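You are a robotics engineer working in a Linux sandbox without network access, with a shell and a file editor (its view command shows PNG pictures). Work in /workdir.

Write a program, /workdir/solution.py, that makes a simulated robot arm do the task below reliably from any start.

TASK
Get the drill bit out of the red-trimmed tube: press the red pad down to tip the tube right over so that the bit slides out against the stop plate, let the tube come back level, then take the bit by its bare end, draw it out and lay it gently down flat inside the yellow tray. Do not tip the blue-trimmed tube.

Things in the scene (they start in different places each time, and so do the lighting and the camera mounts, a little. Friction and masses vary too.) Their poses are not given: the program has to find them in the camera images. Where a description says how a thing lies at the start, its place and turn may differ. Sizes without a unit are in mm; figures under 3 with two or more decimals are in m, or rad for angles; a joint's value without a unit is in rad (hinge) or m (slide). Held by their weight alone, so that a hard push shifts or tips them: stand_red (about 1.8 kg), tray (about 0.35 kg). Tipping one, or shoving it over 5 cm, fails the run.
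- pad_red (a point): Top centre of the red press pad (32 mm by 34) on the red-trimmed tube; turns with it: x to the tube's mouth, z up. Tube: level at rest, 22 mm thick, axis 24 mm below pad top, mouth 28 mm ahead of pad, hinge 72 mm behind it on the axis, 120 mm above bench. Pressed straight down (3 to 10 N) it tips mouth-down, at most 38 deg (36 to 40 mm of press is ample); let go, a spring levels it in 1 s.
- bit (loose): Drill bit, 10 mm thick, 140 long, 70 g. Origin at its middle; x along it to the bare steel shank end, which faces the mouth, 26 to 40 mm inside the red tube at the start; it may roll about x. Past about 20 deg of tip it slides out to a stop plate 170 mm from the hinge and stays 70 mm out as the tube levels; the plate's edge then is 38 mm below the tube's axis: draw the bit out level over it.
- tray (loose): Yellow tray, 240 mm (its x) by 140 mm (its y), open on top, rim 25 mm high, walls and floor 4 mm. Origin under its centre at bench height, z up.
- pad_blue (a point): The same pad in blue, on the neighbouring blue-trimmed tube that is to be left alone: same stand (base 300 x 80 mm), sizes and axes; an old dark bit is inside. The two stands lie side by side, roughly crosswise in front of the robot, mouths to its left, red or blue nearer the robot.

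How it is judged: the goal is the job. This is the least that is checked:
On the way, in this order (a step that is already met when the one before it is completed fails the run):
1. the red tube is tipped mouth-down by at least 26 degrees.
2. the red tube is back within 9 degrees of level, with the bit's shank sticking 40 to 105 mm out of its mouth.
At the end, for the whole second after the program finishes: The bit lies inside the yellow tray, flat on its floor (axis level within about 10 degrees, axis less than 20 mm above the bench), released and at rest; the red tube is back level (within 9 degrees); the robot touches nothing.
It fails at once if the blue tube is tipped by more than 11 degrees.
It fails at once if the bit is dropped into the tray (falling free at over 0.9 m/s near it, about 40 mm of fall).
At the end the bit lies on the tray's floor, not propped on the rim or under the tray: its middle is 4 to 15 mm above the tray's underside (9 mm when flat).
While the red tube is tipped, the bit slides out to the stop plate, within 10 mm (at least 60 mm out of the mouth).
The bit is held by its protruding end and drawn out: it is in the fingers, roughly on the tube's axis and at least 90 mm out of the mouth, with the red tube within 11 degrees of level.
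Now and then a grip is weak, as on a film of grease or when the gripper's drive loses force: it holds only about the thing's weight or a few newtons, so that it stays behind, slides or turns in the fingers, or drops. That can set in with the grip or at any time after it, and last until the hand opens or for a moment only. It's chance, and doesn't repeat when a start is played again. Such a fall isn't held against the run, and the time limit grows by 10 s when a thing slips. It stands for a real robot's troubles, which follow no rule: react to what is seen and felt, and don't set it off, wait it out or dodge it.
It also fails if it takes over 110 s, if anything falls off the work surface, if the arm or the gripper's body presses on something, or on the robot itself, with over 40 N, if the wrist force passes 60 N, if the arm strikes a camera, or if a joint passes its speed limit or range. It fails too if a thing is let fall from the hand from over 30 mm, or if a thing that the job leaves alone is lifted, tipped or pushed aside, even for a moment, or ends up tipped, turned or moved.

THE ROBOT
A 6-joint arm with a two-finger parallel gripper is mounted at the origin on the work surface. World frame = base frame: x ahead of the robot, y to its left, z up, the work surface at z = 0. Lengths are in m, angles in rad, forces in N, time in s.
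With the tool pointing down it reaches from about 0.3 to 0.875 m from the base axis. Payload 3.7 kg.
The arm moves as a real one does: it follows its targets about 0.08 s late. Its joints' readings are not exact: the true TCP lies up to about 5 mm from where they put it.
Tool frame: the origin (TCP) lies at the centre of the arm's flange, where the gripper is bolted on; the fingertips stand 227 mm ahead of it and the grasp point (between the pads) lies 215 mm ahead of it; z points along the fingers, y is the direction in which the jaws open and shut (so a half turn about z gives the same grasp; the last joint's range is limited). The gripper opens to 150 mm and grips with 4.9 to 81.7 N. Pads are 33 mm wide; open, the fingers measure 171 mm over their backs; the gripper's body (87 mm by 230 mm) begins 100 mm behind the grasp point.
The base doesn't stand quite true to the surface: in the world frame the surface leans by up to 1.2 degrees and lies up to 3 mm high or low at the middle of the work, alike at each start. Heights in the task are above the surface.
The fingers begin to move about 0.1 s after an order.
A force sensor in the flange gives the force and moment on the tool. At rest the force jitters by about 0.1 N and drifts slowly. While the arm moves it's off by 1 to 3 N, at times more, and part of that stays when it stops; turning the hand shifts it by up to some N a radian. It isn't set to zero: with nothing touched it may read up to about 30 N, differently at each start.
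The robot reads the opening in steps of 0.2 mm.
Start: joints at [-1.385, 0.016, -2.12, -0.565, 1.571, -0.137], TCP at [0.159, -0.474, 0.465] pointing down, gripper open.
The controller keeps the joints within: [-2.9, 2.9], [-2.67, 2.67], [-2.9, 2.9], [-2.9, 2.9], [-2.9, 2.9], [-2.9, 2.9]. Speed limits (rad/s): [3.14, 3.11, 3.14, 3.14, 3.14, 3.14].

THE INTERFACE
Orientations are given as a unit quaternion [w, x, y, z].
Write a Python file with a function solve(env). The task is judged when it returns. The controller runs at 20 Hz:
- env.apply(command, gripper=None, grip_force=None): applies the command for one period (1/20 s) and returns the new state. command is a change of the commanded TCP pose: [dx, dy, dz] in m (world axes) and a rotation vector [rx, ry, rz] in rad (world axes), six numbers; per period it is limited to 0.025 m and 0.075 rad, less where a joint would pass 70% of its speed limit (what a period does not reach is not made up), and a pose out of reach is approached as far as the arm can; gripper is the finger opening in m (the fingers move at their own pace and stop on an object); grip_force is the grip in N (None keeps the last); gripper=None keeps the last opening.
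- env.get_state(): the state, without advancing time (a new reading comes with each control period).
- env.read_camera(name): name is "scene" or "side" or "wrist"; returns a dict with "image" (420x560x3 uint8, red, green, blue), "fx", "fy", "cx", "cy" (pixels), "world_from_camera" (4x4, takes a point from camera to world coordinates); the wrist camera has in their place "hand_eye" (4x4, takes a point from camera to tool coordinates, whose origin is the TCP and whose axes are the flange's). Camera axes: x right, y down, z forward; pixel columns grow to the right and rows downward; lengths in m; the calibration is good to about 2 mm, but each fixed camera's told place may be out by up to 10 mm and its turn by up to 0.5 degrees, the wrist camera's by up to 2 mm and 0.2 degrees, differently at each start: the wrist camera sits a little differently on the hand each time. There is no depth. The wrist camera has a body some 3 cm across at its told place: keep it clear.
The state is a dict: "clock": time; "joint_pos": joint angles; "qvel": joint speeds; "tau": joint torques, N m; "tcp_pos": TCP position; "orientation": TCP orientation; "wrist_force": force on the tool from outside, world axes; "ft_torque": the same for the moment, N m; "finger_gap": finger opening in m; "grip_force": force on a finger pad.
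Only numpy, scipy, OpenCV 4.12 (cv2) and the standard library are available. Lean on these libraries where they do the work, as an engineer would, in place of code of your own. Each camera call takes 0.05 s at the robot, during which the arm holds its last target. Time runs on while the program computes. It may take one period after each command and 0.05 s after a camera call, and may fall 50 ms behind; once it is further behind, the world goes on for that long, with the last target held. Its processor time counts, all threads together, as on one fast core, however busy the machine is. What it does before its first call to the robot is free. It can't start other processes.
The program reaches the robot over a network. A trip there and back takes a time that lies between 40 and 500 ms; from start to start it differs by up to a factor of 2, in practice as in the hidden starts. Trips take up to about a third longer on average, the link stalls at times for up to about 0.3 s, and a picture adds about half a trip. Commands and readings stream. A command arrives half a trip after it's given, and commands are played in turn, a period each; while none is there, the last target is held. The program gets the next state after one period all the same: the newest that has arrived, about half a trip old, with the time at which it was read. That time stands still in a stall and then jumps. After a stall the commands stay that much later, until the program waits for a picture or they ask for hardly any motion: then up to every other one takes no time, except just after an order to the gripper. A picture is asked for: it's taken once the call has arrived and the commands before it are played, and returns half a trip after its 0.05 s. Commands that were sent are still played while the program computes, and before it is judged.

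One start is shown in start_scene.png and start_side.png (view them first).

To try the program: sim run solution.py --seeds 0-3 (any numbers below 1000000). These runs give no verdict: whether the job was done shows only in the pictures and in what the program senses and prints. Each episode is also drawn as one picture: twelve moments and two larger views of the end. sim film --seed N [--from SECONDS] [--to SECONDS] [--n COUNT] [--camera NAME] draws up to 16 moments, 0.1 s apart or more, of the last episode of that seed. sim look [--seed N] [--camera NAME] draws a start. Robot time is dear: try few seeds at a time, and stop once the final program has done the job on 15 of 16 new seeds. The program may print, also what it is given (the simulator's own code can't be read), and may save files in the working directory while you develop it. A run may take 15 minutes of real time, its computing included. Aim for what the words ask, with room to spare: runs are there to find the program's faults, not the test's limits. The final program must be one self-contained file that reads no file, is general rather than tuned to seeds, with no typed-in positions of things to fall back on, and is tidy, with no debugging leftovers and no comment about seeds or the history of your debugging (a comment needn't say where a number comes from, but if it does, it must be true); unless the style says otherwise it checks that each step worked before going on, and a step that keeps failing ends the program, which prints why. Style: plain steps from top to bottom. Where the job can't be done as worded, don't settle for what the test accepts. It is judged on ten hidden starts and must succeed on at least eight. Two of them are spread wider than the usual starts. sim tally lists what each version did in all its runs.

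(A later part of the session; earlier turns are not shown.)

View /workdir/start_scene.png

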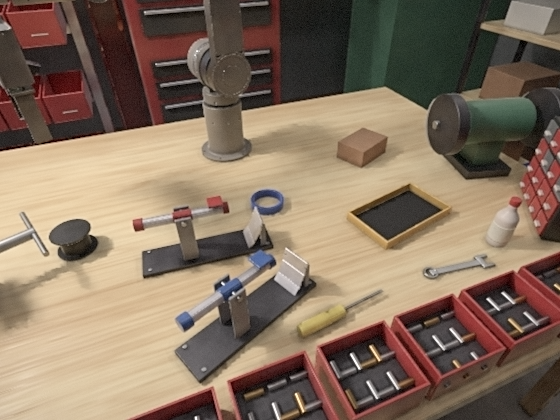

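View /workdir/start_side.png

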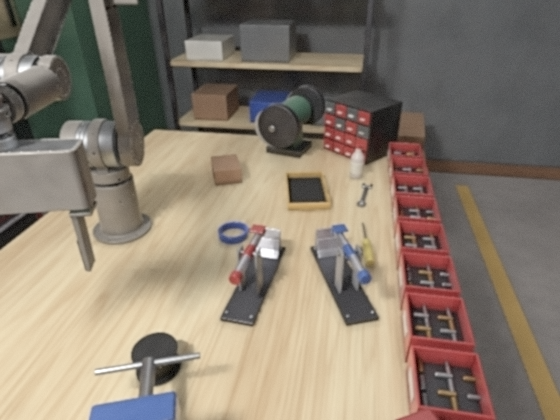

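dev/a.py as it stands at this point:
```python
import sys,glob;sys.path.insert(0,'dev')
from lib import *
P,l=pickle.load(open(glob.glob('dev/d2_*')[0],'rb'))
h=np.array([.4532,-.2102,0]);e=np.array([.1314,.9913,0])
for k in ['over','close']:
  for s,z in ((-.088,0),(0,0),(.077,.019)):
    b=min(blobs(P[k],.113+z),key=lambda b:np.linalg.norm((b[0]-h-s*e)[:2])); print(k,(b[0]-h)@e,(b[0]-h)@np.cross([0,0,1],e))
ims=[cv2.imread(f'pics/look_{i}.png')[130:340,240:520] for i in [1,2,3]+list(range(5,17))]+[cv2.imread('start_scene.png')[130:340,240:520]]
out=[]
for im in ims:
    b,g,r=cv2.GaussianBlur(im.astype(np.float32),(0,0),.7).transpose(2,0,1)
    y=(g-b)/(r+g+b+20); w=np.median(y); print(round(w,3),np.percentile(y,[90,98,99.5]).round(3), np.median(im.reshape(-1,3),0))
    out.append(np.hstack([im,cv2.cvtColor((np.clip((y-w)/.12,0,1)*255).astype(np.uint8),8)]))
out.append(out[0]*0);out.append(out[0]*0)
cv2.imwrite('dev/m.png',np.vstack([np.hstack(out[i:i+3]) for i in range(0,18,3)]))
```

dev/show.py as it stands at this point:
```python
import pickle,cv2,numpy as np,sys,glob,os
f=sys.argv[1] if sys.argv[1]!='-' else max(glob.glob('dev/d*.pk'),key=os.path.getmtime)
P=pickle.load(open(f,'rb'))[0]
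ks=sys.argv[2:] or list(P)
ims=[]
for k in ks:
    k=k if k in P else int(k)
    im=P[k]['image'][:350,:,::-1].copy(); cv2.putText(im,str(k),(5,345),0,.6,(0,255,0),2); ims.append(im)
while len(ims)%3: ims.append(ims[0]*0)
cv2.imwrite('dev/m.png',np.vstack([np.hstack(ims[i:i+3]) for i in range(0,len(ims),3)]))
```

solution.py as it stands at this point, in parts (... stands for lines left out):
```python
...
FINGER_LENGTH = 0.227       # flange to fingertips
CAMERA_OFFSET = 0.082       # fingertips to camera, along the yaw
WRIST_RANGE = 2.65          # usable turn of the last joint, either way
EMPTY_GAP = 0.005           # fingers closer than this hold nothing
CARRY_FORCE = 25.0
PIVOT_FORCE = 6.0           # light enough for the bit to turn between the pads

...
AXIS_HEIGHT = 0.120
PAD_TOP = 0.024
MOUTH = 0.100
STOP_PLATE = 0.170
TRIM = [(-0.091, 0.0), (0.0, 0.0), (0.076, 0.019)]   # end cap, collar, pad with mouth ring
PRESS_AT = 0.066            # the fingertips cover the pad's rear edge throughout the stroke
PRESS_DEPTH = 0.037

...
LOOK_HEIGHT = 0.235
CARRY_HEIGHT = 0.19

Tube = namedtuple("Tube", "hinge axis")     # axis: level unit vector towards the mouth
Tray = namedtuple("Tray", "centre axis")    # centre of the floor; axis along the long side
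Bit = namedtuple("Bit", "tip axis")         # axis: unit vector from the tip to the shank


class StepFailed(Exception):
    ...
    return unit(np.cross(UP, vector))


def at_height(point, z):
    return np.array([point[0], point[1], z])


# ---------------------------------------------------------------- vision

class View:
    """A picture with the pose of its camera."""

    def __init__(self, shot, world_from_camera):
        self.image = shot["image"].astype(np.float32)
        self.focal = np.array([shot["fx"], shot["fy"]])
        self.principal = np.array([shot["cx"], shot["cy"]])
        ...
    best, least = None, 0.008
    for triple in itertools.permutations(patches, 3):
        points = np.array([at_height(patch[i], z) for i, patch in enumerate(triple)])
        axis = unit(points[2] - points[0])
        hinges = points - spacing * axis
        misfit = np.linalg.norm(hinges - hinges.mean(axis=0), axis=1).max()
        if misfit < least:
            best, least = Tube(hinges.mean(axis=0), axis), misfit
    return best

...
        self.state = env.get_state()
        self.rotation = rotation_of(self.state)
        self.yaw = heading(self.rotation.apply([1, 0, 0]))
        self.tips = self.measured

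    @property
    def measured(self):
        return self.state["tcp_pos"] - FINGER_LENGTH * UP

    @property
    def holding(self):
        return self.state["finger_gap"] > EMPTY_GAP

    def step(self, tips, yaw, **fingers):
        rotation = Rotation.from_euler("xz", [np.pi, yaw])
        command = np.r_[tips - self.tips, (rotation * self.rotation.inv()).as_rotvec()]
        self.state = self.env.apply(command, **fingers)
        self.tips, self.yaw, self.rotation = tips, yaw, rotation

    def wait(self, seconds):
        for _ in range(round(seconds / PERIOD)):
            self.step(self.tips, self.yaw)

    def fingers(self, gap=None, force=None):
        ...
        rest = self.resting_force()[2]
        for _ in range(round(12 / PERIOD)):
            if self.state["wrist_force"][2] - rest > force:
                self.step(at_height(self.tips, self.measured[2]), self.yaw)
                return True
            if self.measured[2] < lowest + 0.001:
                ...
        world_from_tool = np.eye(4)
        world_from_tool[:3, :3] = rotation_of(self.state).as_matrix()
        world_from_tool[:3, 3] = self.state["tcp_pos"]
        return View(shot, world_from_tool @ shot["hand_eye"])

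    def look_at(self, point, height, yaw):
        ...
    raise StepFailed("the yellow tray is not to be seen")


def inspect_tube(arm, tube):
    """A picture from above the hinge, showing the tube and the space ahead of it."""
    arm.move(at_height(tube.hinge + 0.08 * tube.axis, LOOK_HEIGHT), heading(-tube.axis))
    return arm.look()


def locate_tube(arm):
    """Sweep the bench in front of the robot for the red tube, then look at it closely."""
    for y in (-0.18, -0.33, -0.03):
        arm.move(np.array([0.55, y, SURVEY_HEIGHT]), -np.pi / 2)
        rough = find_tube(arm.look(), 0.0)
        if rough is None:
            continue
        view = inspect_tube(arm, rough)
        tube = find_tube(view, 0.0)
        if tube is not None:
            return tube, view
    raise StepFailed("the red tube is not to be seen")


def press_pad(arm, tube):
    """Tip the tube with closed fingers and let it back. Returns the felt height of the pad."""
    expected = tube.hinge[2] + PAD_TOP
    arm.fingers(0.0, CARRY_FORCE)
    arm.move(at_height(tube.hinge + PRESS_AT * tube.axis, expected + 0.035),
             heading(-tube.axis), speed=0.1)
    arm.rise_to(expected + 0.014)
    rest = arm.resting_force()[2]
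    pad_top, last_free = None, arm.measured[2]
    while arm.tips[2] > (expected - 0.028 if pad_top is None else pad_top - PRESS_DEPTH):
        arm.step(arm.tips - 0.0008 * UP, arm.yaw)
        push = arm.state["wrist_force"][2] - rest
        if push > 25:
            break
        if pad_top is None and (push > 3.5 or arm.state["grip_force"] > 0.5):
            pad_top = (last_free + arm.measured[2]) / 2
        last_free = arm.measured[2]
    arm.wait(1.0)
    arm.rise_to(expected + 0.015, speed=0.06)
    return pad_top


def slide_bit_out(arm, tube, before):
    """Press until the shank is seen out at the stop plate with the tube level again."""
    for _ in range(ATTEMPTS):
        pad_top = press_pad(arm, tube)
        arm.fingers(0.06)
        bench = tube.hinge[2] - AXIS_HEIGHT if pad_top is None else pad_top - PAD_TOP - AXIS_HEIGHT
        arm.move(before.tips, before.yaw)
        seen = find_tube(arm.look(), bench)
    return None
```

```bash
cd /workdir; python3 - <<'E'
s=open('solution.py').read()
s=s[:s.index('def inspect_tube')]
s=s.replace('CARRY_FORCE = 25.0','CARRY_FORCE = 16.0')
s=s.replace('''Tube = namedtuple("Tube", "hinge axis")     # axis: level unit vector towards the mouth
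Tray = namedtuple("Tray", "centre axis")    # centre of the floor; axis along the long side
Bit = namedtuple("Bit", "tip axis")         # axis: unit vector from the tip to the shank
''','''# Boxes as (x from, x to, half width, z from, z to), with some clearance.
STAND_BOXES = [(-0.105, 0.105, 0.020, 0.103, 0.148),    # tube, from the bench under the hinge
               (-0.022, 0.022, 0.034, 0.0, 0.138),      # posts
               (0.150, 0.176, 0.032, 0.0, 0.085)]       # stop plate
HAND_BOXES = [(-0.018, 0.018, 0.022, 0.0, 0.112),       # fingers, from between their tips
              (-0.046, 0.046, 0.118, 0.108, 0.150)]     # lower part of the body

Tube = namedtuple("Tube", "hinge axis span")  # axis towards the mouth; apparent cap-to-pad span
Tray = namedtuple("Tray", "centre axis")      # centre of the floor; axis along the long side
Bit = namedtuple("Bit", "tip axis")           # axis from the tip to the shank
''')
s=s.replace('''        axis = unit(points[2] - points[0])
        hinges''','''        span = np.linalg.norm(points[2] - points[0])
        axis = (points[2] - points[0]) / span
        hinges''').replace('Tube(hinges.mean(axis=0), axis)','Tube(hinges.mean(axis=0), axis, span)')
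s=s.replace('''    """A picture with the pose of its camera."""

    def __init__(self, shot, world_from_camera):
''','''    """A picture with the pose of its camera and the hand's pose when it was taken."""

    def __init__(self, shot, world_from_camera, hand_pose=None):
        self.hand_pose = hand_pose
''').replace('world_from_tool @ shot["hand_eye"])','world_from_tool @ shot["hand_eye"], (self.tips, self.yaw))')
s=s.replace('''        self.tips = self.measured

''','''        self.tips = self.measured
        self.last_held = self.measured      # where the bit was last felt between the fingers

''',1)
s=s.replace('''        return self.state["finger_gap"] > EMPTY_GAP''','''        return abs(self.state["finger_gap"] - 2 * BIT_RADIUS) < 0.004''')
s=s.replace('EMPTY_GAP = 0.005           # fingers closer than this hold nothing\n','')
s=s.replace('''tips, yaw, rotation

''','''tips, yaw, rotation
        if self.holding:
            self.last_held = self.measured

''',1)
s=s.replace('self.step(at_height(self.tips, self.measured[2]), self.yaw)','self.step(at_height(self.tips, self.measured[2] + 0.0007), self.yaw)')
s=s.replace('''def at_height(point, z):
    return np.array([point[0], point[1], z])
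''','''def at_height(point, z):
    return np.array([point[0], point[1], z])


def frame(axis):
    """Columns: the level direction of the axis, across it, and up."""
    return np.column_stack([direction(heading(axis)), across(axis), UP])
''')
s+='''def locate_tube(arm):
    """Sweep the bench in front of the robot for the red tube, then look from above its hinge."""
    for y in (-0.18, -0.33, -0.03):
        arm.move(np.array([0.55, y, SURVEY_HEIGHT]), -np.pi / 2)
        rough = find_tube(arm.look(), 0.0)
        if rough is None:
            continue
        arm.move(at_height(rough.hinge + 0.08 * rough.axis, LOOK_HEIGHT), heading(-rough.axis))
        view = arm.look()
        tube = find_tube(view, 0.0)
        if tube is not None:
            return tube, view
    raise StepFailed("the red tube is not to be seen")


def press_pad(arm, tube):
    """Tip the tube with closed fingers and let it back. Returns the pad's felt height, if any."""
    expected = tube.hinge[2] + PAD_TOP
    arm.fingers(0.0, CARRY_FORCE)
    arm.move(at_height(tube.hinge + PRESS_AT * tube.axis, expected + 0.016),
             heading(-tube.axis), speed=0.08)
    rest = arm.resting_force()[2]
    pad_top, previous = None, arm.measured[2]
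    while arm.tips[2] > (expected - 0.03 if pad_top is None else pad_top - PRESS_DEPTH):
        arm.step(arm.tips - 0.0008 * UP, arm.yaw)
        push = arm.state["wrist_force"][2] - rest
        if push > 25:
            break
        if pad_top is None and (push > 3.5 or arm.state["grip_force"] > 0.5):
            pad_top = (previous + arm.measured[2]) / 2
        previous = arm.measured[2]
    arm.wait(1.0)
    arm.rise_to(expected + 0.015, speed=0.06)
    return pad_top


def slide_bit_out(arm, tube, before):
    """Press until the tube is seen level again with the shank out as far as the stop plate.

    Returns the tube, at the height that was felt, and the length of shank that sticks out.
    """
    for _ in range(ATTEMPTS):
        pad_top = press_pad(arm, tube)
        arm.fingers(0.05)
        arm.move(*before.hand_pose)
        after = arm.look()
        if pad_top is None:
            problem = "the fingers did not feel the pad"
            continue
        bench = pad_top - PAD_TOP - AXIS_HEIGHT
        level, seen = find_tube(before, bench), find_tube(after, bench)
        if level is None or seen is None or abs(seen.span - level.span) > 0.003:
            problem = "the red tube did not come back level"
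            continue
        tube, out = seen, shank_out(before, after, seen)
        print(f"pad felt at {pad_top:.4f} m, shank {out * 1000:.0f} mm out")
        if out > STOP_PLATE - MOUTH - 0.009:
            return tube, min(out, STOP_PLATE - MOUTH)
        problem = "the bit did not slide out to the stop plate"
    raise StepFailed(problem)


def bit_sits_level(arm, reach):
    """Whether the bit's tip is seen where a level bit, `reach` from the grip, has it."""
    expected = arm.tips + reach * direction(arm.yaw) + GRIP_DEPTH * UP
    flutes = find_bit(arm.look(), expected[2])
    return flutes is not None and np.linalg.norm(flutes[0] - expected) < 0.009


def draw_bit(arm, tube, out, before):
    """Take the shank and draw the bit out level, gripping again if it stays behind.

    Returns the distance from the grip to the tip, or None if the bit has fallen.
    """
    reach = BIT_LENGTH - GRIP_FROM_END
    for _ in range(ATTEMPTS):
        from_mouth, inside = out - GRIP_FROM_END, BIT_LENGTH - out
        droop = BORE_PLAY * (0.5 + from_mouth / inside)
        grasp = tube.hinge + (MOUTH + from_mouth) * tube.axis - (GRIP_DEPTH + droop) * UP
        arm.move(grasp + 0.05 * UP, heading(-tube.axis), speed=0.2)
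        arm.move(grasp, speed=0.08)
        if not arm.grip():
            break
        arm.move(grasp + (inside + 0.03) * tube.axis, speed=0.08)
        if not bit_sits_level(arm, reach) and arm.holding:
            print("the bit has moved in the fingers: drawing it further")
            arm.move(arm.tips + 0.06 * tube.axis, speed=0.08)
            arm.settle()
        if arm.holding:
            arm.rise_to(CARRY_HEIGHT)
            return reach
        print("the bit has left the fingers: looking at the tube")
        arm.fingers(0.05)
        arm.rise_to(LOOK_HEIGHT)
        arm.move(*before.hand_pose)
        out = min(shank_out(before, arm.look(), tube), BIT_LENGTH - 0.02)
        if out < GRIP_FROM_END + 0.02:
            break
    arm.fingers(0.05)
    arm.rise_to(LOOK_HEIGHT)
    return None


def lay_in_tray(arm, tray, reach):
    """Carry the bit to the tray, lower it to the floor and let go; stop if it is lost.

    `reach` is the length of the bit's longer part from the grip, positive on the camera's
    side. The hand comes down in an arc about the spot for that end, so that a bit which has
    turned in the fingers is laid flat too.
    """
    yaw = yaw_along(arm, tray.centre, tray.axis)
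    towards_end = np.sign(reach) * direction(yaw)
    pivot = tray.centre + BIT_LENGTH / 2 * towards_end
    arm.move(at_height(pivot, CARRY_HEIGHT), yaw, speed=0.3)
    level = bit_sits_level(arm, reach)
    if not arm.holding:
        return
    low, high = 0.013, abs(reach) - GRIP_DEPTH - 0.004
    arm.move(pivot + high * UP, speed=0.15)
    if not level:
        arm.fingers(force=PIVOT_FORCE)
    for angle in np.pi / 2 * arm.ease(np.pi / 2 * abs(reach), 0.15 if level else 0.07):
        arm.step(pivot - abs(reach) * np.sin(angle) * towards_end
                 + (low + (high - low) * np.cos(angle)) * UP, arm.yaw)
    if not arm.feel_down(tray.centre[2] - 0.02, 6.0):
        raise StepFailed("the fingers did not feel the tray's floor")
    print(f"floor felt at {arm.tips[2]:.4f} m, expected {tray.centre[2]:.4f}")
    arm.wait(0.2)
    arm.fingers(0.03)
    arm.wait(0.6)
    arm.rise_to(arm.tips[2] + 0.03, speed=0.06)


def search_bit(arm, tube, tray):
    """Look for the bit, first where it was last held. Returns its flutes and the view."""
    arm.rise_to(LOOK_HEIGHT)
    arm.fingers(0.15)
    z = tray.centre[2] + BIT_RADIUS
    last, ahead = arm.last_held, tube.hinge + STOP_PLATE * tube.axis
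    side = 0.15 * across(tube.axis)
    for spot in (last, ahead + side, ahead - side, tray.centre, (ahead + tray.centre) / 2):
        view = arm.look_at(spot, LOOK_HEIGHT, yaw_along(arm, spot, direction(arm.yaw)))
        flutes = find_bit(view, z)
        if flutes is not None:
            return flutes, view
    raise StepFailed("the bit is not to be seen")


def wait_for_rest(arm, flutes):
    """Watch the bit until it stops rolling."""
    for _ in range(8):
        earlier, flutes = flutes, find_bit(arm.look(), flutes[0, 2])
        if flutes is None:
            return earlier
        if np.linalg.norm((flutes - earlier).mean(axis=0)) < 0.0015:
            return flutes
    raise StepFailed("the bit does not come to rest")


def measure_bit(arm, flutes):
    """The bit's place and slope, from a view on either side of it."""
    middle, axis = flutes[1], flutes[1] - flutes[0]
    yaw = yaw_along(arm, middle, axis)
    eyes, sightings = [], []
    for offset in (0.06, -0.06, 0.0, 0.12, -0.12):
        view = arm.look_at(middle + offset * across(axis), CARRY_HEIGHT, yaw)
        seen = find_bit(view, middle[2])
        if seen is not None:
            eyes.append(view.eye)
            sightings.append(seen)
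        if len(eyes) == 2:
            tip, end = (triangulate(eyes, points) for points in zip(*sightings))
            axis = unit(end - tip)
            return Bit((tip + end - FLUTE_LENGTH * axis) / 2, axis)
    raise StepFailed("the bit cannot be seen from two sides")


def room_in_tray(tray, points):
    """The least distance of the points from the tray's walls, negative outside."""
    local = (points - tray.centre) @ frame(tray.axis)
    return (TRAY_INSIDE / 2 - np.abs(local[..., :2])).min()


def ends_of(bit):
    return bit.tip + np.outer([0.0, BIT_LENGTH], bit.axis)


def hand_hits_stand(tips, yaw, tube):
    """Whether the hand at this pose would touch the tube or its stand."""
    foot = tube.hinge - AXIS_HEIGHT * UP
    for x0, x1, half, z0, z1 in STAND_BOXES:
        grid = np.mgrid[x0:x1:22j, -half:half:5j, z0:z1:8j].reshape(3, -1).T
        x, y, z = ((foot + grid @ frame(tube.axis).T - tips) @ frame(direction(yaw))).T
        for box in HAND_BOXES:
            if np.any((x > box[0]) & (x < box[1]) & (abs(y) < box[2]) & (z > box[3]) & (z < box[4])):
                return True
    return False


def clutter_under_fingers(view, tips, yaw):
    """The share of the fingers' landing spots that shows neither wood nor a dark floor."""
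    r, g, b = view.shares()
    wood = (abs(r - np.median(r[:320])) < 0.035) & (abs(b - np.median(b[:320])) < 0.035)
    dark = view.image.max(axis=2) < 90
    spots = strip(tips, direction(yaw), np.linspace(-0.02, 0.02, 11),
                  [-0.021, -0.017, -0.013, 0.013, 0.017, 0.021])
    return view.sample((~wood & ~dark).astype(np.float32), spots).mean()


def pick_up(arm, bit, tube, tray):
    """Take a fallen bit where the hand has room. Returns its reach as for lay_in_tray."""
    bench = tube.hinge[2] - AXIS_HEIGHT
    middle = ends_of(bit).mean(axis=0)
    yaw = heading(-bit.axis)
    if abs(wrist_turn(middle, yaw)) > WRIST_RANGE:
        yaw = heading(bit.axis)
    view = arm.look_at(middle, CARRY_HEIGHT, yaw)
    tubes = [t for t in (tube, find_tube(view, bench, "blue")) if t is not None]
    options = []
    for from_tip in np.arange(0.015, BIT_LENGTH - 0.01, 0.005):
        point = bit.tip + from_tip * bit.axis
        tips = at_height(point, max(point[2] - 0.012, bench))
        if not any(hand_hits_stand(tips, yaw, t) for t in tubes):
            cost = abs(from_tip - 0.085) + 0.5 * clutter_under_fingers(view, point, yaw)
            options.append((cost, from_tip, point))
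    if not options:
        raise StepFailed("the fallen bit lies where the hand has no room")
    _, from_tip, point = min(options, key=lambda option: option[0])

    arm.fingers(0.026)
    arm.move(at_height(point, CARRY_HEIGHT), yaw)
    arm.move(point + 0.012 * UP, speed=0.15)
    arm.feel_down(point[2] - 0.014, 4.0)
    held = arm.grip()
    arm.rise_to(arm.tips[2] + 0.03, speed=0.06)
    arm.rise_to(CARRY_HEIGHT)
    if not held:
        arm.last_held = middle
        return None
    longer = -from_tip if from_tip > BIT_LENGTH / 2 else BIT_LENGTH - from_tip
    return longer * np.sign(bit.axis @ direction(yaw))


def deliver_bit(arm, tube, tray, reach):
    """Lay the bit in the tray and check it, picking it up again wherever it has fallen."""
    for attempt in range(ATTEMPTS + 1):
        if reach is not None:
            lay_in_tray(arm, tray, reach)
        flutes, view = search_bit(arm, tube, tray)
        flutes = wait_for_rest(arm, flutes)
        tray = find_tray(view, tray.centre[2] - TRAY_FLOOR) or tray
        if room_in_tray(tray, ends_of(Bit(flutes[0], unit(flutes[1] - flutes[0])))) > 0.012:
            return
        bit = measure_bit(arm, flutes)
        ends = ends_of(bit)
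        if room_in_tray(tray, ends) > -0.004 and abs(ends[1, 2] - ends[0, 2]) < 0.013:
            return
        if attempt < ATTEMPTS:
            print(f"the bit lies outside the tray or on its rim, at {ends.mean(axis=0).round(3)}")
            reach = pick_up(arm, bit, tube, tray)
    raise StepFailed("the bit could not be laid in the tray")


def solve(env):
    arm = Arm(env)
    try:
        tray = locate_tray(arm)
        tube, before = locate_tube(arm)
        tube, out = slide_bit_out(arm, tube, before)
        tray = tray._replace(centre=tray.centre + (tube.hinge[2] - AXIS_HEIGHT) * UP)
        reach = draw_bit(arm, tube, out, before)
        deliver_bit(arm, tube, tray, reach)
        print("done: the bit lies in the tray")
    except StepFailed as reason:
        print(f"stopped: {reason}")
'''
s=s.replace('STOP_PLATE = 0.170\n','STOP_PLATE = 0.170\nBORE_PLAY = 0.003\n')
open('solution.py','w').write(s)
E
cat > dev/wrap.py <<'E'

import pickle as _pk
_solve=solve
class _Env:
    def __init__(s,e): s.e=e; s.pics={}; s.log=[]
    def get_state(s): return s.e.get_state()
    def apply(s,c,**k):
        st=s.e.apply(c,**k); s.log.append((c,k,st)); return st
    def read_camera(s,n):
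        c=s.e.read_camera(n); d=dict(c); d['st']=s.e.get_state(); s.pics[len(s.pics)]=d; return c
def _trace(name):
    f=globals()[name]
    def g(*a,**k):
        r=f(*a,**k)
        print('  [%.1f pic%d]'%(_E.e.get_state()['clock'],len(_E.pics)-1),name,str(r).replace('\n',' ').replace('array','')[:150]); return r
    globals()[name]=g
def solve(env):
    global _E
    np.set_printoptions(precision=4,suppress=True,linewidth=200)
    _E=_Env(env); tag='%.0f'%(abs(env.get_state()['wrist_force'][0])*1000); print('tag',tag)
    for n in 'find_tray find_tube find_bit shank_out bit_sits_level measure_bit pick_up room_in_tray'.split(): _trace(n)
    try: _solve(_E)
    finally: _pk.dump((_E.pics,_E.log),open(f'dev/d3_{tag}.pk','wb'))
E
cat solution.py dev/wrap.py > dev/t.py; sim run dev/t.py --seeds 7-8
```

```text
seed 7: ran (46.88 s, 0.05 s of it while the program computed)
  peaks (forces smoothed over 0.04 s; joint_speed as a share of its limit): {'wrist_N': 17.1, 'joint_speed': 0.36}
  printed:
    tag 1248
      [0.7 pic0] find_tray Tray(centre=([0.5475, 0.3577, 0.004 ]), axis=([0.1718, 0.9851, 0.    ]))
      [6.0 pic1] find_tray Tray(centre=([0.5539, 0.345 , 0.004 ]), axis=([0.1625, 0.9867, 0.    ]))
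      [9.5 pic2] find_tube Tube(hinge=([ 0.5399, -0.238 ,  0.12  ]), axis=([0.0692, 0.9976, 0.    ]), span=np.float64(0.1621632059144732))
      [11.3 pic3] find_tube Tube(hinge=([ 0.5401, -0.239 ,  0.12  ]), axis=([0.0727, 0.9974, 0.    ]), span=np.float64(0.16252683294506315))
      [22.0 pic4] find_tube Tube(hinge=([ 0.5402, -0.2391,  0.1138]), axis=([0.0727, 0.9974, 0.    ]), span=np.float64(0.16576088014990392))
      [22.0 pic4] find_tube Tube(hinge=([ 0.5398, -0.2383,  0.1138]), axis=([0.0709, 0.9975, 0.    ]), span=np.float64(0.1658739864043771))
      [22.0 pic4] shank_out 0.07100000000000006
    pad felt at 0.1378 m, shank 71 mm out
      [28.3 pic5] find_bit [[ 0.5497 -0.1075  0.111 ]  [ 0.5536 -0.0423  0.111 ]]
      [28.3 pic5] bit_sits_level True
      [31.5 pic6] find_bit [[0.4084 0.3092 0.199 ]  [0.3725 0.365  0.199 ]]
      [31.5 pic6] bit_sits_level False
    floor felt at 0.0062 m, expected -0.0022
      [44.1 pic7] find_bit [[0.5429 0.2789 0.0028]  [0.5514 0.3353 0.0028]]
      [45.3 pic8] find_bit [[0.5418 0.2782 0.0028]  [0.5508 0.3362 0.0028]]
      [45.3 pic8] find_tray Tray(centre=([ 0.5553,  0.3452, -0.0022]), axis=([0.1656, 0.9862, 0.    ]))
      [45.3 pic8] room_in_tray 0.04430596962287328
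    done: the bit lies in the tray
seed 8: ran (47.09 s, 0.05 s of it while the program computed)
  peaks (forces smoothed over 0.04 s; joint_speed as a share of its limit): {'wrist_N': 25.3, 'joint_speed': 0.48}
  printed:
    tag 240
      [0.8 pic0] find_tray Tray(centre=([0.4568, 0.2399, 0.004 ]), axis=([0.145 , 0.9894, 0.    ]))
      [5.7 pic1] find_tray Tray(centre=([0.4387, 0.251 , 0.004 ]), axis=([0.1508, 0.9886, 0.    ]))
      [8.9 pic2] find_tube Tube(hinge=([ 0.3696, -0.308 ,  0.12  ]), axis=([-0.1137,  0.9935,  0.    ]), span=np.float64(0.16469235212790306))
      [11.0 pic3] find_tube Tube(hinge=([ 0.3668, -0.3086,  0.12  ]), axis=([-0.1161,  0.9932,  0.    ]), span=np.float64(0.16204382608324042))
      [22.0 pic4] find_tube Tube(hinge=([ 0.3669, -0.3087,  0.1123]), axis=([-0.1161,  0.9932,  0.    ]), span=np.float64(0.16603549813792848))
      [22.0 pic4] find_tube Tube(hinge=([ 0.3662, -0.3072,  0.1123]), axis=([-0.117 ,  0.9931,  0.    ]), span=np.float64(0.16576817751947226))
      [22.0 pic4] shank_out 0.07100000000000006
    pad felt at 0.1363 m, shank 71 mm out
      [28.1 pic5] find_bit [[ 0.3509 -0.1762  0.1095]  [ 0.3432 -0.113   0.1095]]
      [28.1 pic5] bit_sits_level True
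      [31.4 pic6] find_bit None
      [31.4 pic6] bit_sits_level False
    floor felt at 0.0047 m, expected -0.0037
      [44.1 pic7] find_bit [[0.4266 0.1843 0.0013]  [0.4354 0.2422 0.0013]]
      [45.4 pic8] find_bit [[0.4266 0.1848 0.0013]  [0.4355 0.2428 0.0013]]
      [45.4 pic8] find_tray Tray(centre=([ 0.4394,  0.2519, -0.0037]), axis=([0.1567, 0.9876, 0.    ]))
      [45.4 pic8] room_in_tray 0.04421687801242492
    done: the bit lies in the tray
seed 7 drawn, picture: /workdir/pics/film_7_7.png
seed 8 drawn, picture: /workdir/pics/film_7_8.png
2 run
```

View /workdir/pics/film_7_7.png

```bash
cd /workdir; python3 dev/show.py dev/d3_1248.pk 1 2 4 5 6 7; cp dev/m.png dev/m2.png;  python3 dev/show.py dev/d3_240.pk 1 2 4 5 6 7; python3 -c "
import cv2,numpy as np,pickle
np.set_printoptions(precision=4,suppress=True,linewidth=200)
cv2.imwrite('dev/m.png',np.vstack([cv2.imread('dev/m2.png'),cv2.imread('dev/m.png')]))
P,l=pickle.load(open('dev/d3_240.pk','rb'))
for c,k,s in l[::3]:
  if 11<s['clock']<42: print(s['clock'],s['tcp_pos']-[0,0,.227],s['wrist_force'].round(1),round(s['finger_gap'],4),round(s['grip_force'],1))
"
```

View /workdir/dev/m.png

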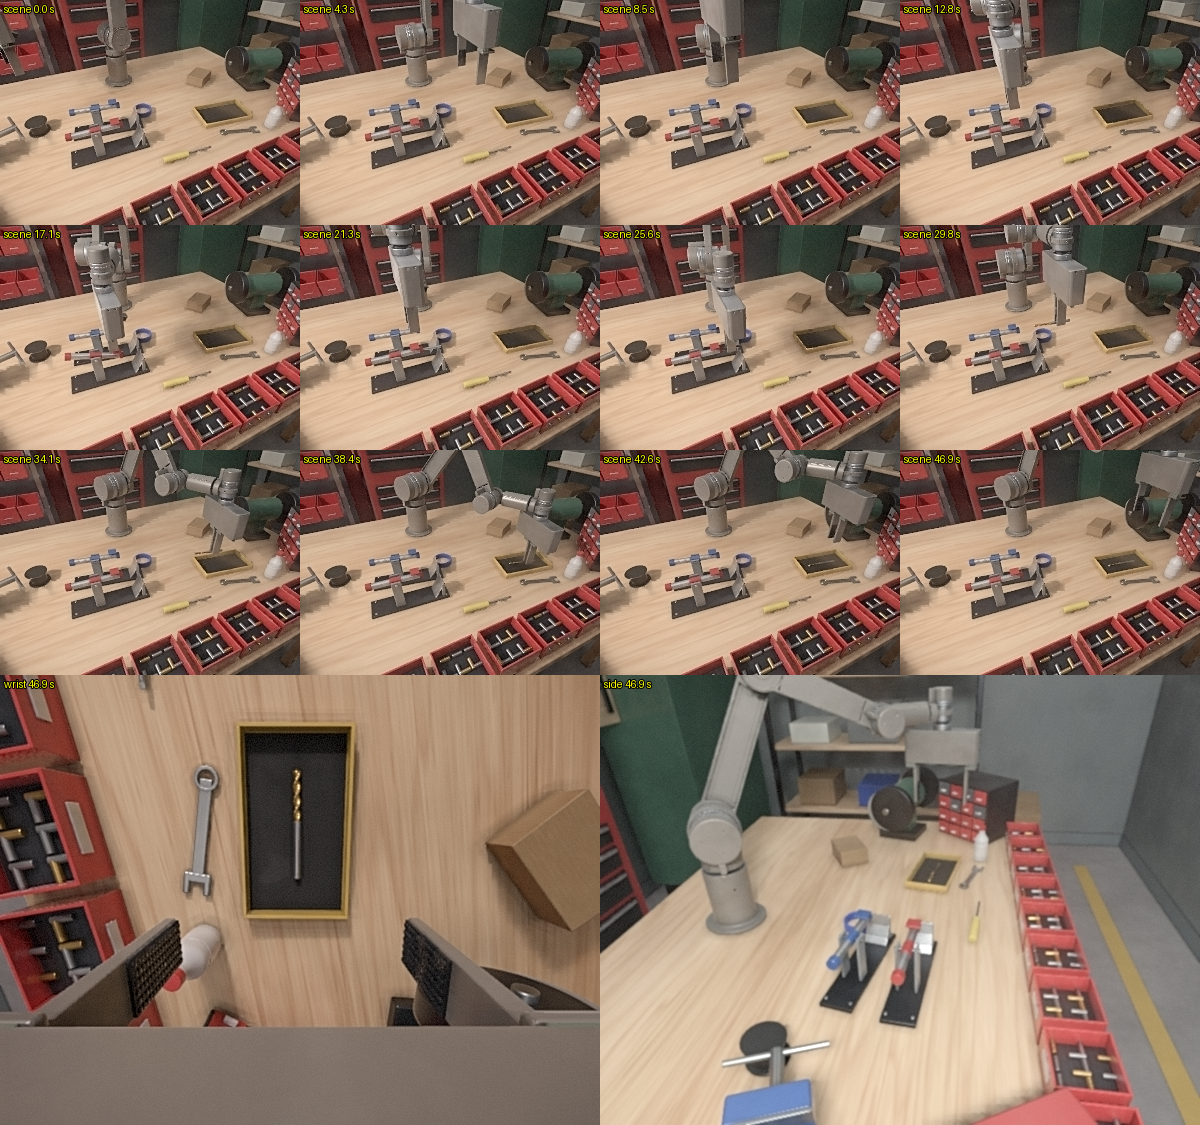

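```text
11.225 [ 0.3607 -0.2286  0.2354] [-0.2  1.   4.1] 0.1499 0.0
11.425 [ 0.3606 -0.2286  0.2355] [-0.3  1.   3.7] 0.1499 0.0
11.5083 [ 0.3606 -0.2285  0.2355] [-0.5  1.2  4. ] 0.1499 0.0
11.5583 [ 0.3606 -0.2285  0.2355] [-0.1  0.8  3.6] 0.1499 0.0
11.7083 [ 0.3605 -0.2285  0.2354] [-0.2  0.6  3.7] 0.1499 0.0
12.0 [ 0.3605 -0.2285  0.2331] [-0.6  0.8  4.2] 0.1119 0.0
12.1333 [ 0.3605 -0.2296  0.2271] [-1.   0.8  4.1] 0.0883 0.0
12.3167 [ 0.3602 -0.2321  0.216 ] [-0.7  1.3  4.3] 0.0559 0.0
12.4667 [ 0.36   -0.2338  0.2078] [0.  0.9 4.8] 0.0294 0.0
12.5917 [ 0.3599 -0.2355  0.1996] [-0.2  0.5  3.9] 0.0073 0.0
12.75 [ 0.3596 -0.2378  0.1872] [-0.1  0.6  3.8] 0.0005 0.0
12.9 [ 0.3594 -0.2398  0.1768] [0.2 1.2 3.5] 0.0005 0.0
13.0667 [ 0.3593 -0.2416  0.1676] [-0.3  0.5  3.3] 0.0005 0.0
13.2167 [ 0.3592 -0.2426  0.1623] [-0.6  1.2  3. ] 0.0005 0.0
13.3667 [ 0.3592 -0.243   0.1603] [-0.4  0.6  3.7] 0.0005 0.0
13.4833 [ 0.3592 -0.2431  0.1604] [-0.3  0.4  3.6] 0.0005 0.0
13.6333 [ 0.3592 -0.2431  0.1604] [-0.1  0.6  3.5] 0.0005 0.0
13.7917 [ 0.3592 -0.2431  0.1604] [-0.4  0.6  3.6] 0.0005 0.0
13.9417 [ 0.3592 -0.2431  0.1604] [-0.2  0.6  3.5] 0.0005 0.0
13.9917 [ 0.3592 -0.2431  0.1604] [-0.1  0.7  3.5] 0.0005 0.0
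14.1417 [ 0.3592 -0.2431  0.1604] [-0.2  0.6  3.4] 0.0005 0.0
14.375 [ 0.3591 -0.243   0.1603] [0.  0.7 3.7] 0.0005 0.0
14.5583 [ 0.3591 -0.243   0.1573] [-0.4  1.2  3.6] 0.0005 0.0
14.7083 [ 0.3591 -0.243   0.1547] [-0.3  0.5  3.7] 0.0005 0.0
14.8583 [ 0.3591 -0.243   0.1523] [-0.7  0.8  3.2] 0.0005 0.0
15.0 [ 0.3592 -0.243   0.15  ] [-1.   0.6  3.9] 0.0005 0.0
15.15 [ 0.3592 -0.243   0.1476] [-0.2  0.6  4.5] 0.0005 0.0
15.275 [ 0.3592 -0.243   0.1456] [-0.2  1.3  4.4] 0.0005 0.0
15.425 [ 0.3592 -0.243   0.1433] [-0.5  0.8  3.9] 0.0005 0.0
15.6 [ 0.3592 -0.243   0.1405] [-0.5  0.9  3.6] 0.0005 0.0
15.7417 [ 0.3592 -0.243   0.1382] [-0.3  0.8  3.5] 0.0005 0.0
15.8917 [ 0.3592 -0.2431  0.1359] [-1.1  2.8  8.4] 0.0005 2.1
16.0583 [ 0.3593 -0.2431  0.1336] [-1.5  4.2 10.6] 0.0005 3.5
16.1667 [ 0.3593 -0.2431  0.132 ] [-1.4  4.2 10.8] 0.0005 3.6
16.3083 [ 0.3593 -0.2431  0.1298] [-1.8  4.4 11.1] 0.0005 3.7
16.4417 [ 0.3593 -0.2431  0.1276] [-1.6  4.9 11.7] 0.0005 3.8
16.5917 [ 0.3593 -0.2431  0.1253] [-1.1  5.3 11.8] 0.0005 3.8
16.8 [ 0.3593 -0.2431  0.1219] [-1.4  5.4 11.8] 0.0005 3.8
16.95 [ 0.3593 -0.2431  0.1195] [-0.9  4.9 11.5] 0.0005 3.8
17.1 [ 0.3593 -0.2431  0.1171] [-0.9  5.6 11.9] 0.0005 3.8
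17.15 [ 0.3593 -0.2431  0.1163] [-0.9  5.7 11.7] 0.0005 3.8
17.2333 [ 0.3593 -0.2431  0.115 ] [-1.5  5.6 11.9] 0.0005 3.8
17.3833 [ 0.3593 -0.2431  0.1126] [-0.8  5.2 11.1] 0.0005 3.7
17.6 [ 0.3593 -0.2431  0.1091] [-1.5  4.3 10.8] 0.0005 3.5
17.85 [ 0.3594 -0.2432  0.1052] [-1.3  3.  11. ] 0.0005 3.7
18.0083 [ 0.3594 -0.2433  0.1028] [-1.5  2.6 11.6] 0.0005 3.8
18.15 [ 0.3595 -0.2433  0.1008] [-0.9  1.3 11.7] 0.0005 4.0
18.3 [ 0.3595 -0.2434  0.1004] [-0.9  1.2 11.1] 0.0005 3.6
18.4667 [ 0.3595 -0.2434  0.1004] [-1.   1.4 10.9] 0.0005 3.6
18.6167 [ 0.3595 -0.2434  0.1004] [-0.9  1.1 11. ] 0.0005 3.6
18.7583 [ 0.3595 -0.2434  0.1004] [-0.8  1.3 11. ] 0.0005 3.6
18.9167 [ 0.3595 -0.2434  0.1004] [-0.8  1.3 11.1] 0.0005 3.6
19.0667 [ 0.3595 -0.2434  0.1004] [-0.9  1.2 10.9] 0.0005 3.6
19.1083 [ 0.3595 -0.2434  0.1004] [-1.   1.3 10.9] 0.0005 3.6
19.2583 [ 0.3595 -0.2433  0.1011] [1.6 0.3 9.8] 0.0005 3.1
19.5 [ 0.3592 -0.2431  0.1076] [1.  0.8 6.3] 0.0005 1.6
19.6417 [ 0.3591 -0.243   0.1144] [-0.   1.   5.3] 0.0005 0.9
19.7917 [ 0.3589 -0.2429  0.1226] [-0.7  0.4  3.7] 0.0005 0.2
19.9667 [ 0.359  -0.2429  0.1331] [-1.1  0.5  3.6] 0.0005 0.0
20.0833 [ 0.3591 -0.243   0.1399] [-0.9  1.4  3.8] 0.0005 0.0
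20.1667 [ 0.3591 -0.243   0.1444] [-0.9  0.6  3.2] 0.0005 0.0
20.3167 [ 0.3591 -0.243   0.1513] [-0.8  0.4  3.7] 0.0005 0.0
20.525 [ 0.3591 -0.243   0.1576] [-1.1  0.2  3.2] 0.0005 0.0
20.525 [ 0.3591 -0.243   0.1576] [-1.1  0.2  3.2] 0.0005 0.0
20.8167 [ 0.359  -0.2429  0.16  ] [-1.   0.8  3.4] 0.0101 0.0
22.0083 [ 0.3605 -0.2285  0.2352] [-0.7  0.3  3.6] 0.0499 0.0
22.1167 [ 0.3605 -0.2285  0.2352] [-1.   0.2  3.6] 0.0499 0.0
22.2667 [ 0.3605 -0.2285  0.2352] [-1.2  0.3  3.7] 0.0499 0.0
22.4583 [ 0.3605 -0.2285  0.2352] [-0.9  0.3  3.6] 0.0499 0.0
22.5333 [ 0.3605 -0.2285  0.2352] [-1.2  0.4  3.7] 0.0499 0.0
22.6167 [ 0.3605 -0.2283  0.2347] [-1.1 -0.1  4.4] 0.0499 0.0
22.7667 [ 0.3598 -0.2244  0.2285] [-0.5 -0.7  5.1] 0.0499 0.0
22.9833 [ 0.3564 -0.2071  0.1989] [-0.   0.7  3.5] 0.0499 0.0
23.2 [ 0.3524 -0.1874  0.1646] [-0.3  1.2  3.2] 0.0499 0.0
23.35 [ 0.3509 -0.1796  0.1506] [-1.   1.3  2.3] 0.0499 0.0
23.5 [ 0.3512 -0.1789  0.1497] [-0.3  0.6  4.2] 0.0499 0.0
23.6417 [ 0.3514 -0.1791  0.1461] [-1.   0.6  3.8] 0.0499 0.0
23.7583 [ 0.3512 -0.1789  0.1384] [-0.4  0.7  4. ] 0.0499 0.0
23.9083 [ 0.3512 -0.1789  0.1269] [-0.1  0.2  4.1] 0.0499 0.0
24.0583 [ 0.3513 -0.1789  0.1165] [-0.1  0.3  3.4] 0.0499 0.0
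24.2083 [ 0.3512 -0.1789  0.1066] [-1.5  1.1  3.4] 0.0499 0.0
24.4083 [ 0.3512 -0.1789  0.1005] [-0.9  0.6  3.3] 0.0499 0.0
24.5417 [ 0.3513 -0.179   0.1006] [-0.7  0.7  4. ] 0.0416 0.0
24.6917 [ 0.3512 -0.179   0.1006] [-0.5  0.8  4. ] 0.0163 0.0
24.85 [ 0.3512 -0.1791  0.1007] [-0.6  0.9  3.6] 0.0096 16.0
25.0 [ 0.3512 -0.1791  0.1008] [-0.4  0.9  3.4] 0.0096 16.0
25.15 [ 0.3512 -0.1791  0.1008] [-0.3  0.9  3.2] 0.0096 16.0
25.3 [ 0.3511 -0.1791  0.1009] [-0.1  1.   3.2] 0.0096 16.0
25.45 [ 0.3511 -0.1791  0.1008] [-0.5  0.5  3.3] 0.0096 16.0
25.5917 [ 0.3511 -0.1791  0.1008] [-0.2  0.6  3.3] 0.0096 16.0
25.7333 [ 0.3508 -0.1787  0.1008] [-0.6  0.2  3.5] 0.0096 16.0
25.8833 [ 0.3504 -0.1758  0.1008] [-0.5  0.6  2.8] 0.0096 16.0
25.9917 [ 0.3505 -0.1753  0.1008] [-0.7  0.4  3.3] 0.0096 16.0
26.0583 [ 0.3505 -0.1746  0.1009] [-0.5 -0.2  3.5] 0.0096 16.0
26.35 [ 0.3489 -0.1606  0.1008] [0.7 0.5 3.2] 0.0096 16.0
26.4917 [ 0.3478 -0.1513  0.1009] [0.  1.3 2.8] 0.0096 16.0
26.6417 [ 0.3466 -0.1403  0.1009] [-0.3  0.7  3. ] 0.0096 16.0
26.7 [ 0.346  -0.1358  0.1009] [-1.1  1.1  3.2] 0.0096 16.0
26.7833 [ 0.3453 -0.1293  0.1009] [-1.   1.3  2.9] 0.0096 16.0
26.9333 [ 0.3439 -0.1178  0.1009] [-1.2  0.3  2.8] 0.0096 16.0
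27.1917 [ 0.3418 -0.0997  0.1009] [-0.4  1.   2.9] 0.0096 16.0
28.175 [ 0.3394 -0.0798  0.1009] [-0.5  0.6  3.2] 0.0096 16.0
28.325 [ 0.3394 -0.0798  0.1009] [-0.5  0.3  3.1] 0.0096 16.0
28.5583 [ 0.3394 -0.0798  0.1009] [-0.7  0.2  3.2] 0.0096 16.0
28.6583 [ 0.3394 -0.0798  0.1009] [-0.7  0.3  3.2] 0.0096 16.0
28.8 [ 0.339  -0.0796  0.1016] [-0.8 -0.2  2.7] 0.0096 16.0
28.9083 [ 0.3387 -0.0795  0.1078] [-0.3  0.9  0.4] 0.0096 16.0
29.0583 [ 0.3392 -0.0797  0.1389] [-1.1  0.2  2.9] 0.0096 16.0
29.25 [ 0.3388 -0.0795  0.1665] [-1.8  0.6  1.8] 0.0096 16.0
29.425 [ 0.3392 -0.0796  0.1926] [-0.6  0.3  4.4] 0.0096 16.0
29.575 [ 0.3409 -0.0743  0.1907] [-1.  -0.2  2.9] 0.0096 16.0
29.7583 [ 0.3487 -0.0504  0.1885] [-0.9  0.   2.9] 0.0096 16.0
29.8833 [ 0.3574 -0.0247  0.1888] [-1.3 -0.7  3.8] 0.0096 16.0
30.0083 [0.3679 0.0065 0.1888] [-1.5 -0.   3.9] 0.0096 16.0
30.1667 [0.3828 0.0504 0.1888] [-1.2  0.3  3.8] 0.0096 16.0
30.3167 [0.3969 0.0922 0.1886] [-1.5  0.9  3.6] 0.0096 16.0
30.4167 [0.4056 0.118  0.1885] [-1.9  0.8  3.3] 0.0096 16.0
31.5333 [0.4281 0.1818 0.1902] [-1.4  1.3  2.4] 0.0096 16.0
31.6667 [0.4281 0.1818 0.1903] [-1.3  1.3  2.6] 0.0096 16.0
31.8167 [0.4281 0.1818 0.1903] [-1.2  1.2  2.7] 0.0096 16.0
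32.0 [0.4281 0.1818 0.1903] [-1.2  1.1  2.5] 0.0096 16.0
32.0917 [0.4282 0.1819 0.1908] [-1.5  1.4  3.2] 0.0096 16.0
32.175 [0.4284 0.1819 0.1892] [-1.3  1.4  3.5] 0.0096 16.0
32.325 [0.4281 0.1819 0.1764] [-0.4  0.8  3.2] 0.0096 16.0
32.575 [0.4282 0.1819 0.1437] [-0.9  2.   2.9] 0.0096 16.0
32.6833 [0.4281 0.1819 0.1275] [-0.8  1.7  3.6] 0.0096 16.0
32.8917 [0.4281 0.1818 0.0998] [-1.4  0.5  3.3] 0.0096 16.0
33.0417 [0.4281 0.1818 0.0867] [-0.7  1.7  3.3] 0.0096 16.0
33.15 [0.4281 0.1818 0.0824] [-0.6  1.6  2.9] 0.0097 6.0
33.3 [0.4282 0.1819 0.0823] [-1.   1.3  3. ] 0.0097 6.0
33.45 [0.4282 0.1825 0.0826] [-1.5  1.1  2.9] 0.0097 6.0
33.65 [0.4286 0.1849 0.0834] [-1.3  0.7  2.9] 0.0097 6.0
33.8 [0.4292 0.1889 0.083 ] [-1.2  0.6  3.1] 0.0097 6.0
33.9333 [0.4298 0.1933 0.0823] [-0.8  0.3  3.2] 0.0097 6.0
34.05 [0.4305 0.1979 0.0817] [-1.4  0.8  2.8] 0.0097 6.0
34.1917 [0.4315 0.2042 0.0807] [-1.4  0.8  2.5] 0.0097 6.0
34.3667 [0.4329 0.213  0.0788] [-1.4  0.9  2.9] 0.0097 6.0
34.5167 [0.434  0.2212 0.076 ] [-1.2  1.5  3.4] 0.0097 6.0
34.6833 [0.4355 0.2305 0.0727] [-0.8  1.6  2.7] 0.0097 6.0
34.825 [0.4367 0.2385 0.069 ] [-1.4  1.2  3.6] 0.0097 6.0
34.975 [0.4379 0.2465 0.0643] [-0.9  1.4  3.3] 0.0097 6.0
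35.1417 [0.4392 0.2546 0.0583] [-1.3  1.   2.6] 0.0097 6.0
35.275 [0.4401 0.2604 0.0531] [-1.3  1.   3.5] 0.0097 6.0
35.3417 [0.4405 0.263  0.0503] [-2.3  1.5  3.4] 0.0097 6.0
35.4917 [0.4413 0.268  0.0441] [-1.   1.7  3.4] 0.0097 6.0
35.7417 [0.4422 0.2741 0.0337] [-1.7  1.8  3.2] 0.0097 6.0
35.8833 [0.4425 0.2764 0.0283] [-0.5  1.3  3.7] 0.0097 6.0
36.0083 [0.4427 0.2778 0.0239] [-1.3  1.6  3.5] 0.0097 6.0
36.15 [0.4429 0.2788 0.0195] [-1.2  1.5  2.6] 0.0097 6.0
36.2583 [0.443  0.2792 0.0166] [-1.5  1.5  3.2] 0.0097 6.0
36.3917 [0.443  0.2795 0.0137] [-1.   1.   2.9] 0.0097 6.0
36.65 [0.4431 0.2797 0.0103] [-1.5  1.1  3.1] 0.0097 6.0
36.7417 [0.4431 0.2797 0.0098] [-1.4  1.2  3.3] 0.0097 6.0
36.8 [0.4431 0.2797 0.0097] [-1.2  1.1  3.5] 0.0097 6.0
36.95 [0.4431 0.2797 0.0097] [-1.2  0.9  3.5] 0.0097 6.0
37.1167 [0.4431 0.2798 0.0097] [-1.3  0.9  3.3] 0.0097 6.0
37.375 [0.4431 0.2798 0.0097] [-1.2  0.9  3.3] 0.0097 6.0
37.5167 [0.4431 0.2798 0.0097] [-1.2  0.9  3.3] 0.0097 6.0
37.6667 [0.4431 0.2798 0.0097] [-1.3  0.9  3.4] 0.0097 6.0
37.85 [0.4432 0.2798 0.009 ] [-1.5  0.9  3.4] 0.0097 6.0
37.9667 [0.4432 0.2798 0.0078] [-1.4  1.2  3. ] 0.0097 6.0
38.0083 [0.4431 0.2798 0.0073] [-1.4  1.   3.2] 0.0097 6.0
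38.1583 [0.443  0.2797 0.0068] [-1.2  1.6  3.2] 0.0097 6.0
38.3583 [0.443  0.2797 0.0068] [-1.1  1.3  3.2] 0.0097 6.0
38.4917 [0.4431 0.2797 0.0069] [-0.7  1.   3.2] 0.0097 6.0
38.6417 [0.4431 0.2797 0.0057] [-0.9  1.4  3.4] 0.0097 6.0
38.7667 [0.443  0.2797 0.0048] [-0.6  1.3  2.9] 0.0097 6.0
38.9167 [0.443  0.2797 0.0041] [-1.3  1.4  3.5] 0.0097 6.2
39.15 [0.443  0.2797 0.0041] [-2.1  1.3  4.4] 0.0097 6.6
39.3417 [0.443  0.2797 0.004 ] [-2.5  0.4  6.5] 0.0097 7.5
39.4833 [0.4431 0.2797 0.004 ] [-4.6 -0.5 12.8] 0.0097 10.5
39.6333 [0.4432 0.2798 0.0039] [-7.2 -2.1 22.1] 0.0099 14.1
39.7333 [0.4433 0.2799 0.0039] [-8.5 -2.3 26.7] 0.0099 15.6
39.8 [0.4434 0.2799 0.0039] [-8.8 -2.6 27.9] 0.0099 16.0
39.95 [0.4434 0.2799 0.0039] [-8.8 -2.5 27.6] 0.0099 15.8
40.1 [0.4433 0.2799 0.0041] [0.4 1.8 6.1] 0.0097 8.3
40.3583 [0.443  0.2797 0.0045] [-1.1  1.2  2.8] 0.0097 6.0
40.4833 [0.443  0.2797 0.0046] [-1.1  1.2  3.5] 0.0234 0.0
40.6333 [0.443  0.2797 0.0049] [-1.1  1.1  3.7] 0.0297 0.0
40.6667 [0.443  0.2797 0.0049] [-1.1  1.3  3.5] 0.0299 0.0
40.8083 [0.443  0.2797 0.005 ] [-1.   1.4  3.4] 0.0299 0.0
41.1333 [0.443  0.2797 0.0064] [-1.4  1.8  3.6] 0.0299 0.0
41.2417 [0.4429 0.2797 0.0065] [-1.6  1.8  2.8] 0.0299 0.0
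41.3917 [0.4427 0.2796 0.0119] [-1.5  1.3  2.4] 0.0299 0.0
41.4083 [0.4427 0.2795 0.0128] [-1.6  1.7  2.5] 0.0299 0.0
41.5583 [0.4428 0.2796 0.0221] [-1.4  1.4  3.3] 0.0299 0.0
41.85 [0.443  0.2797 0.0349] [-0.7  1.4  3.5] 0.0299 0.0
```

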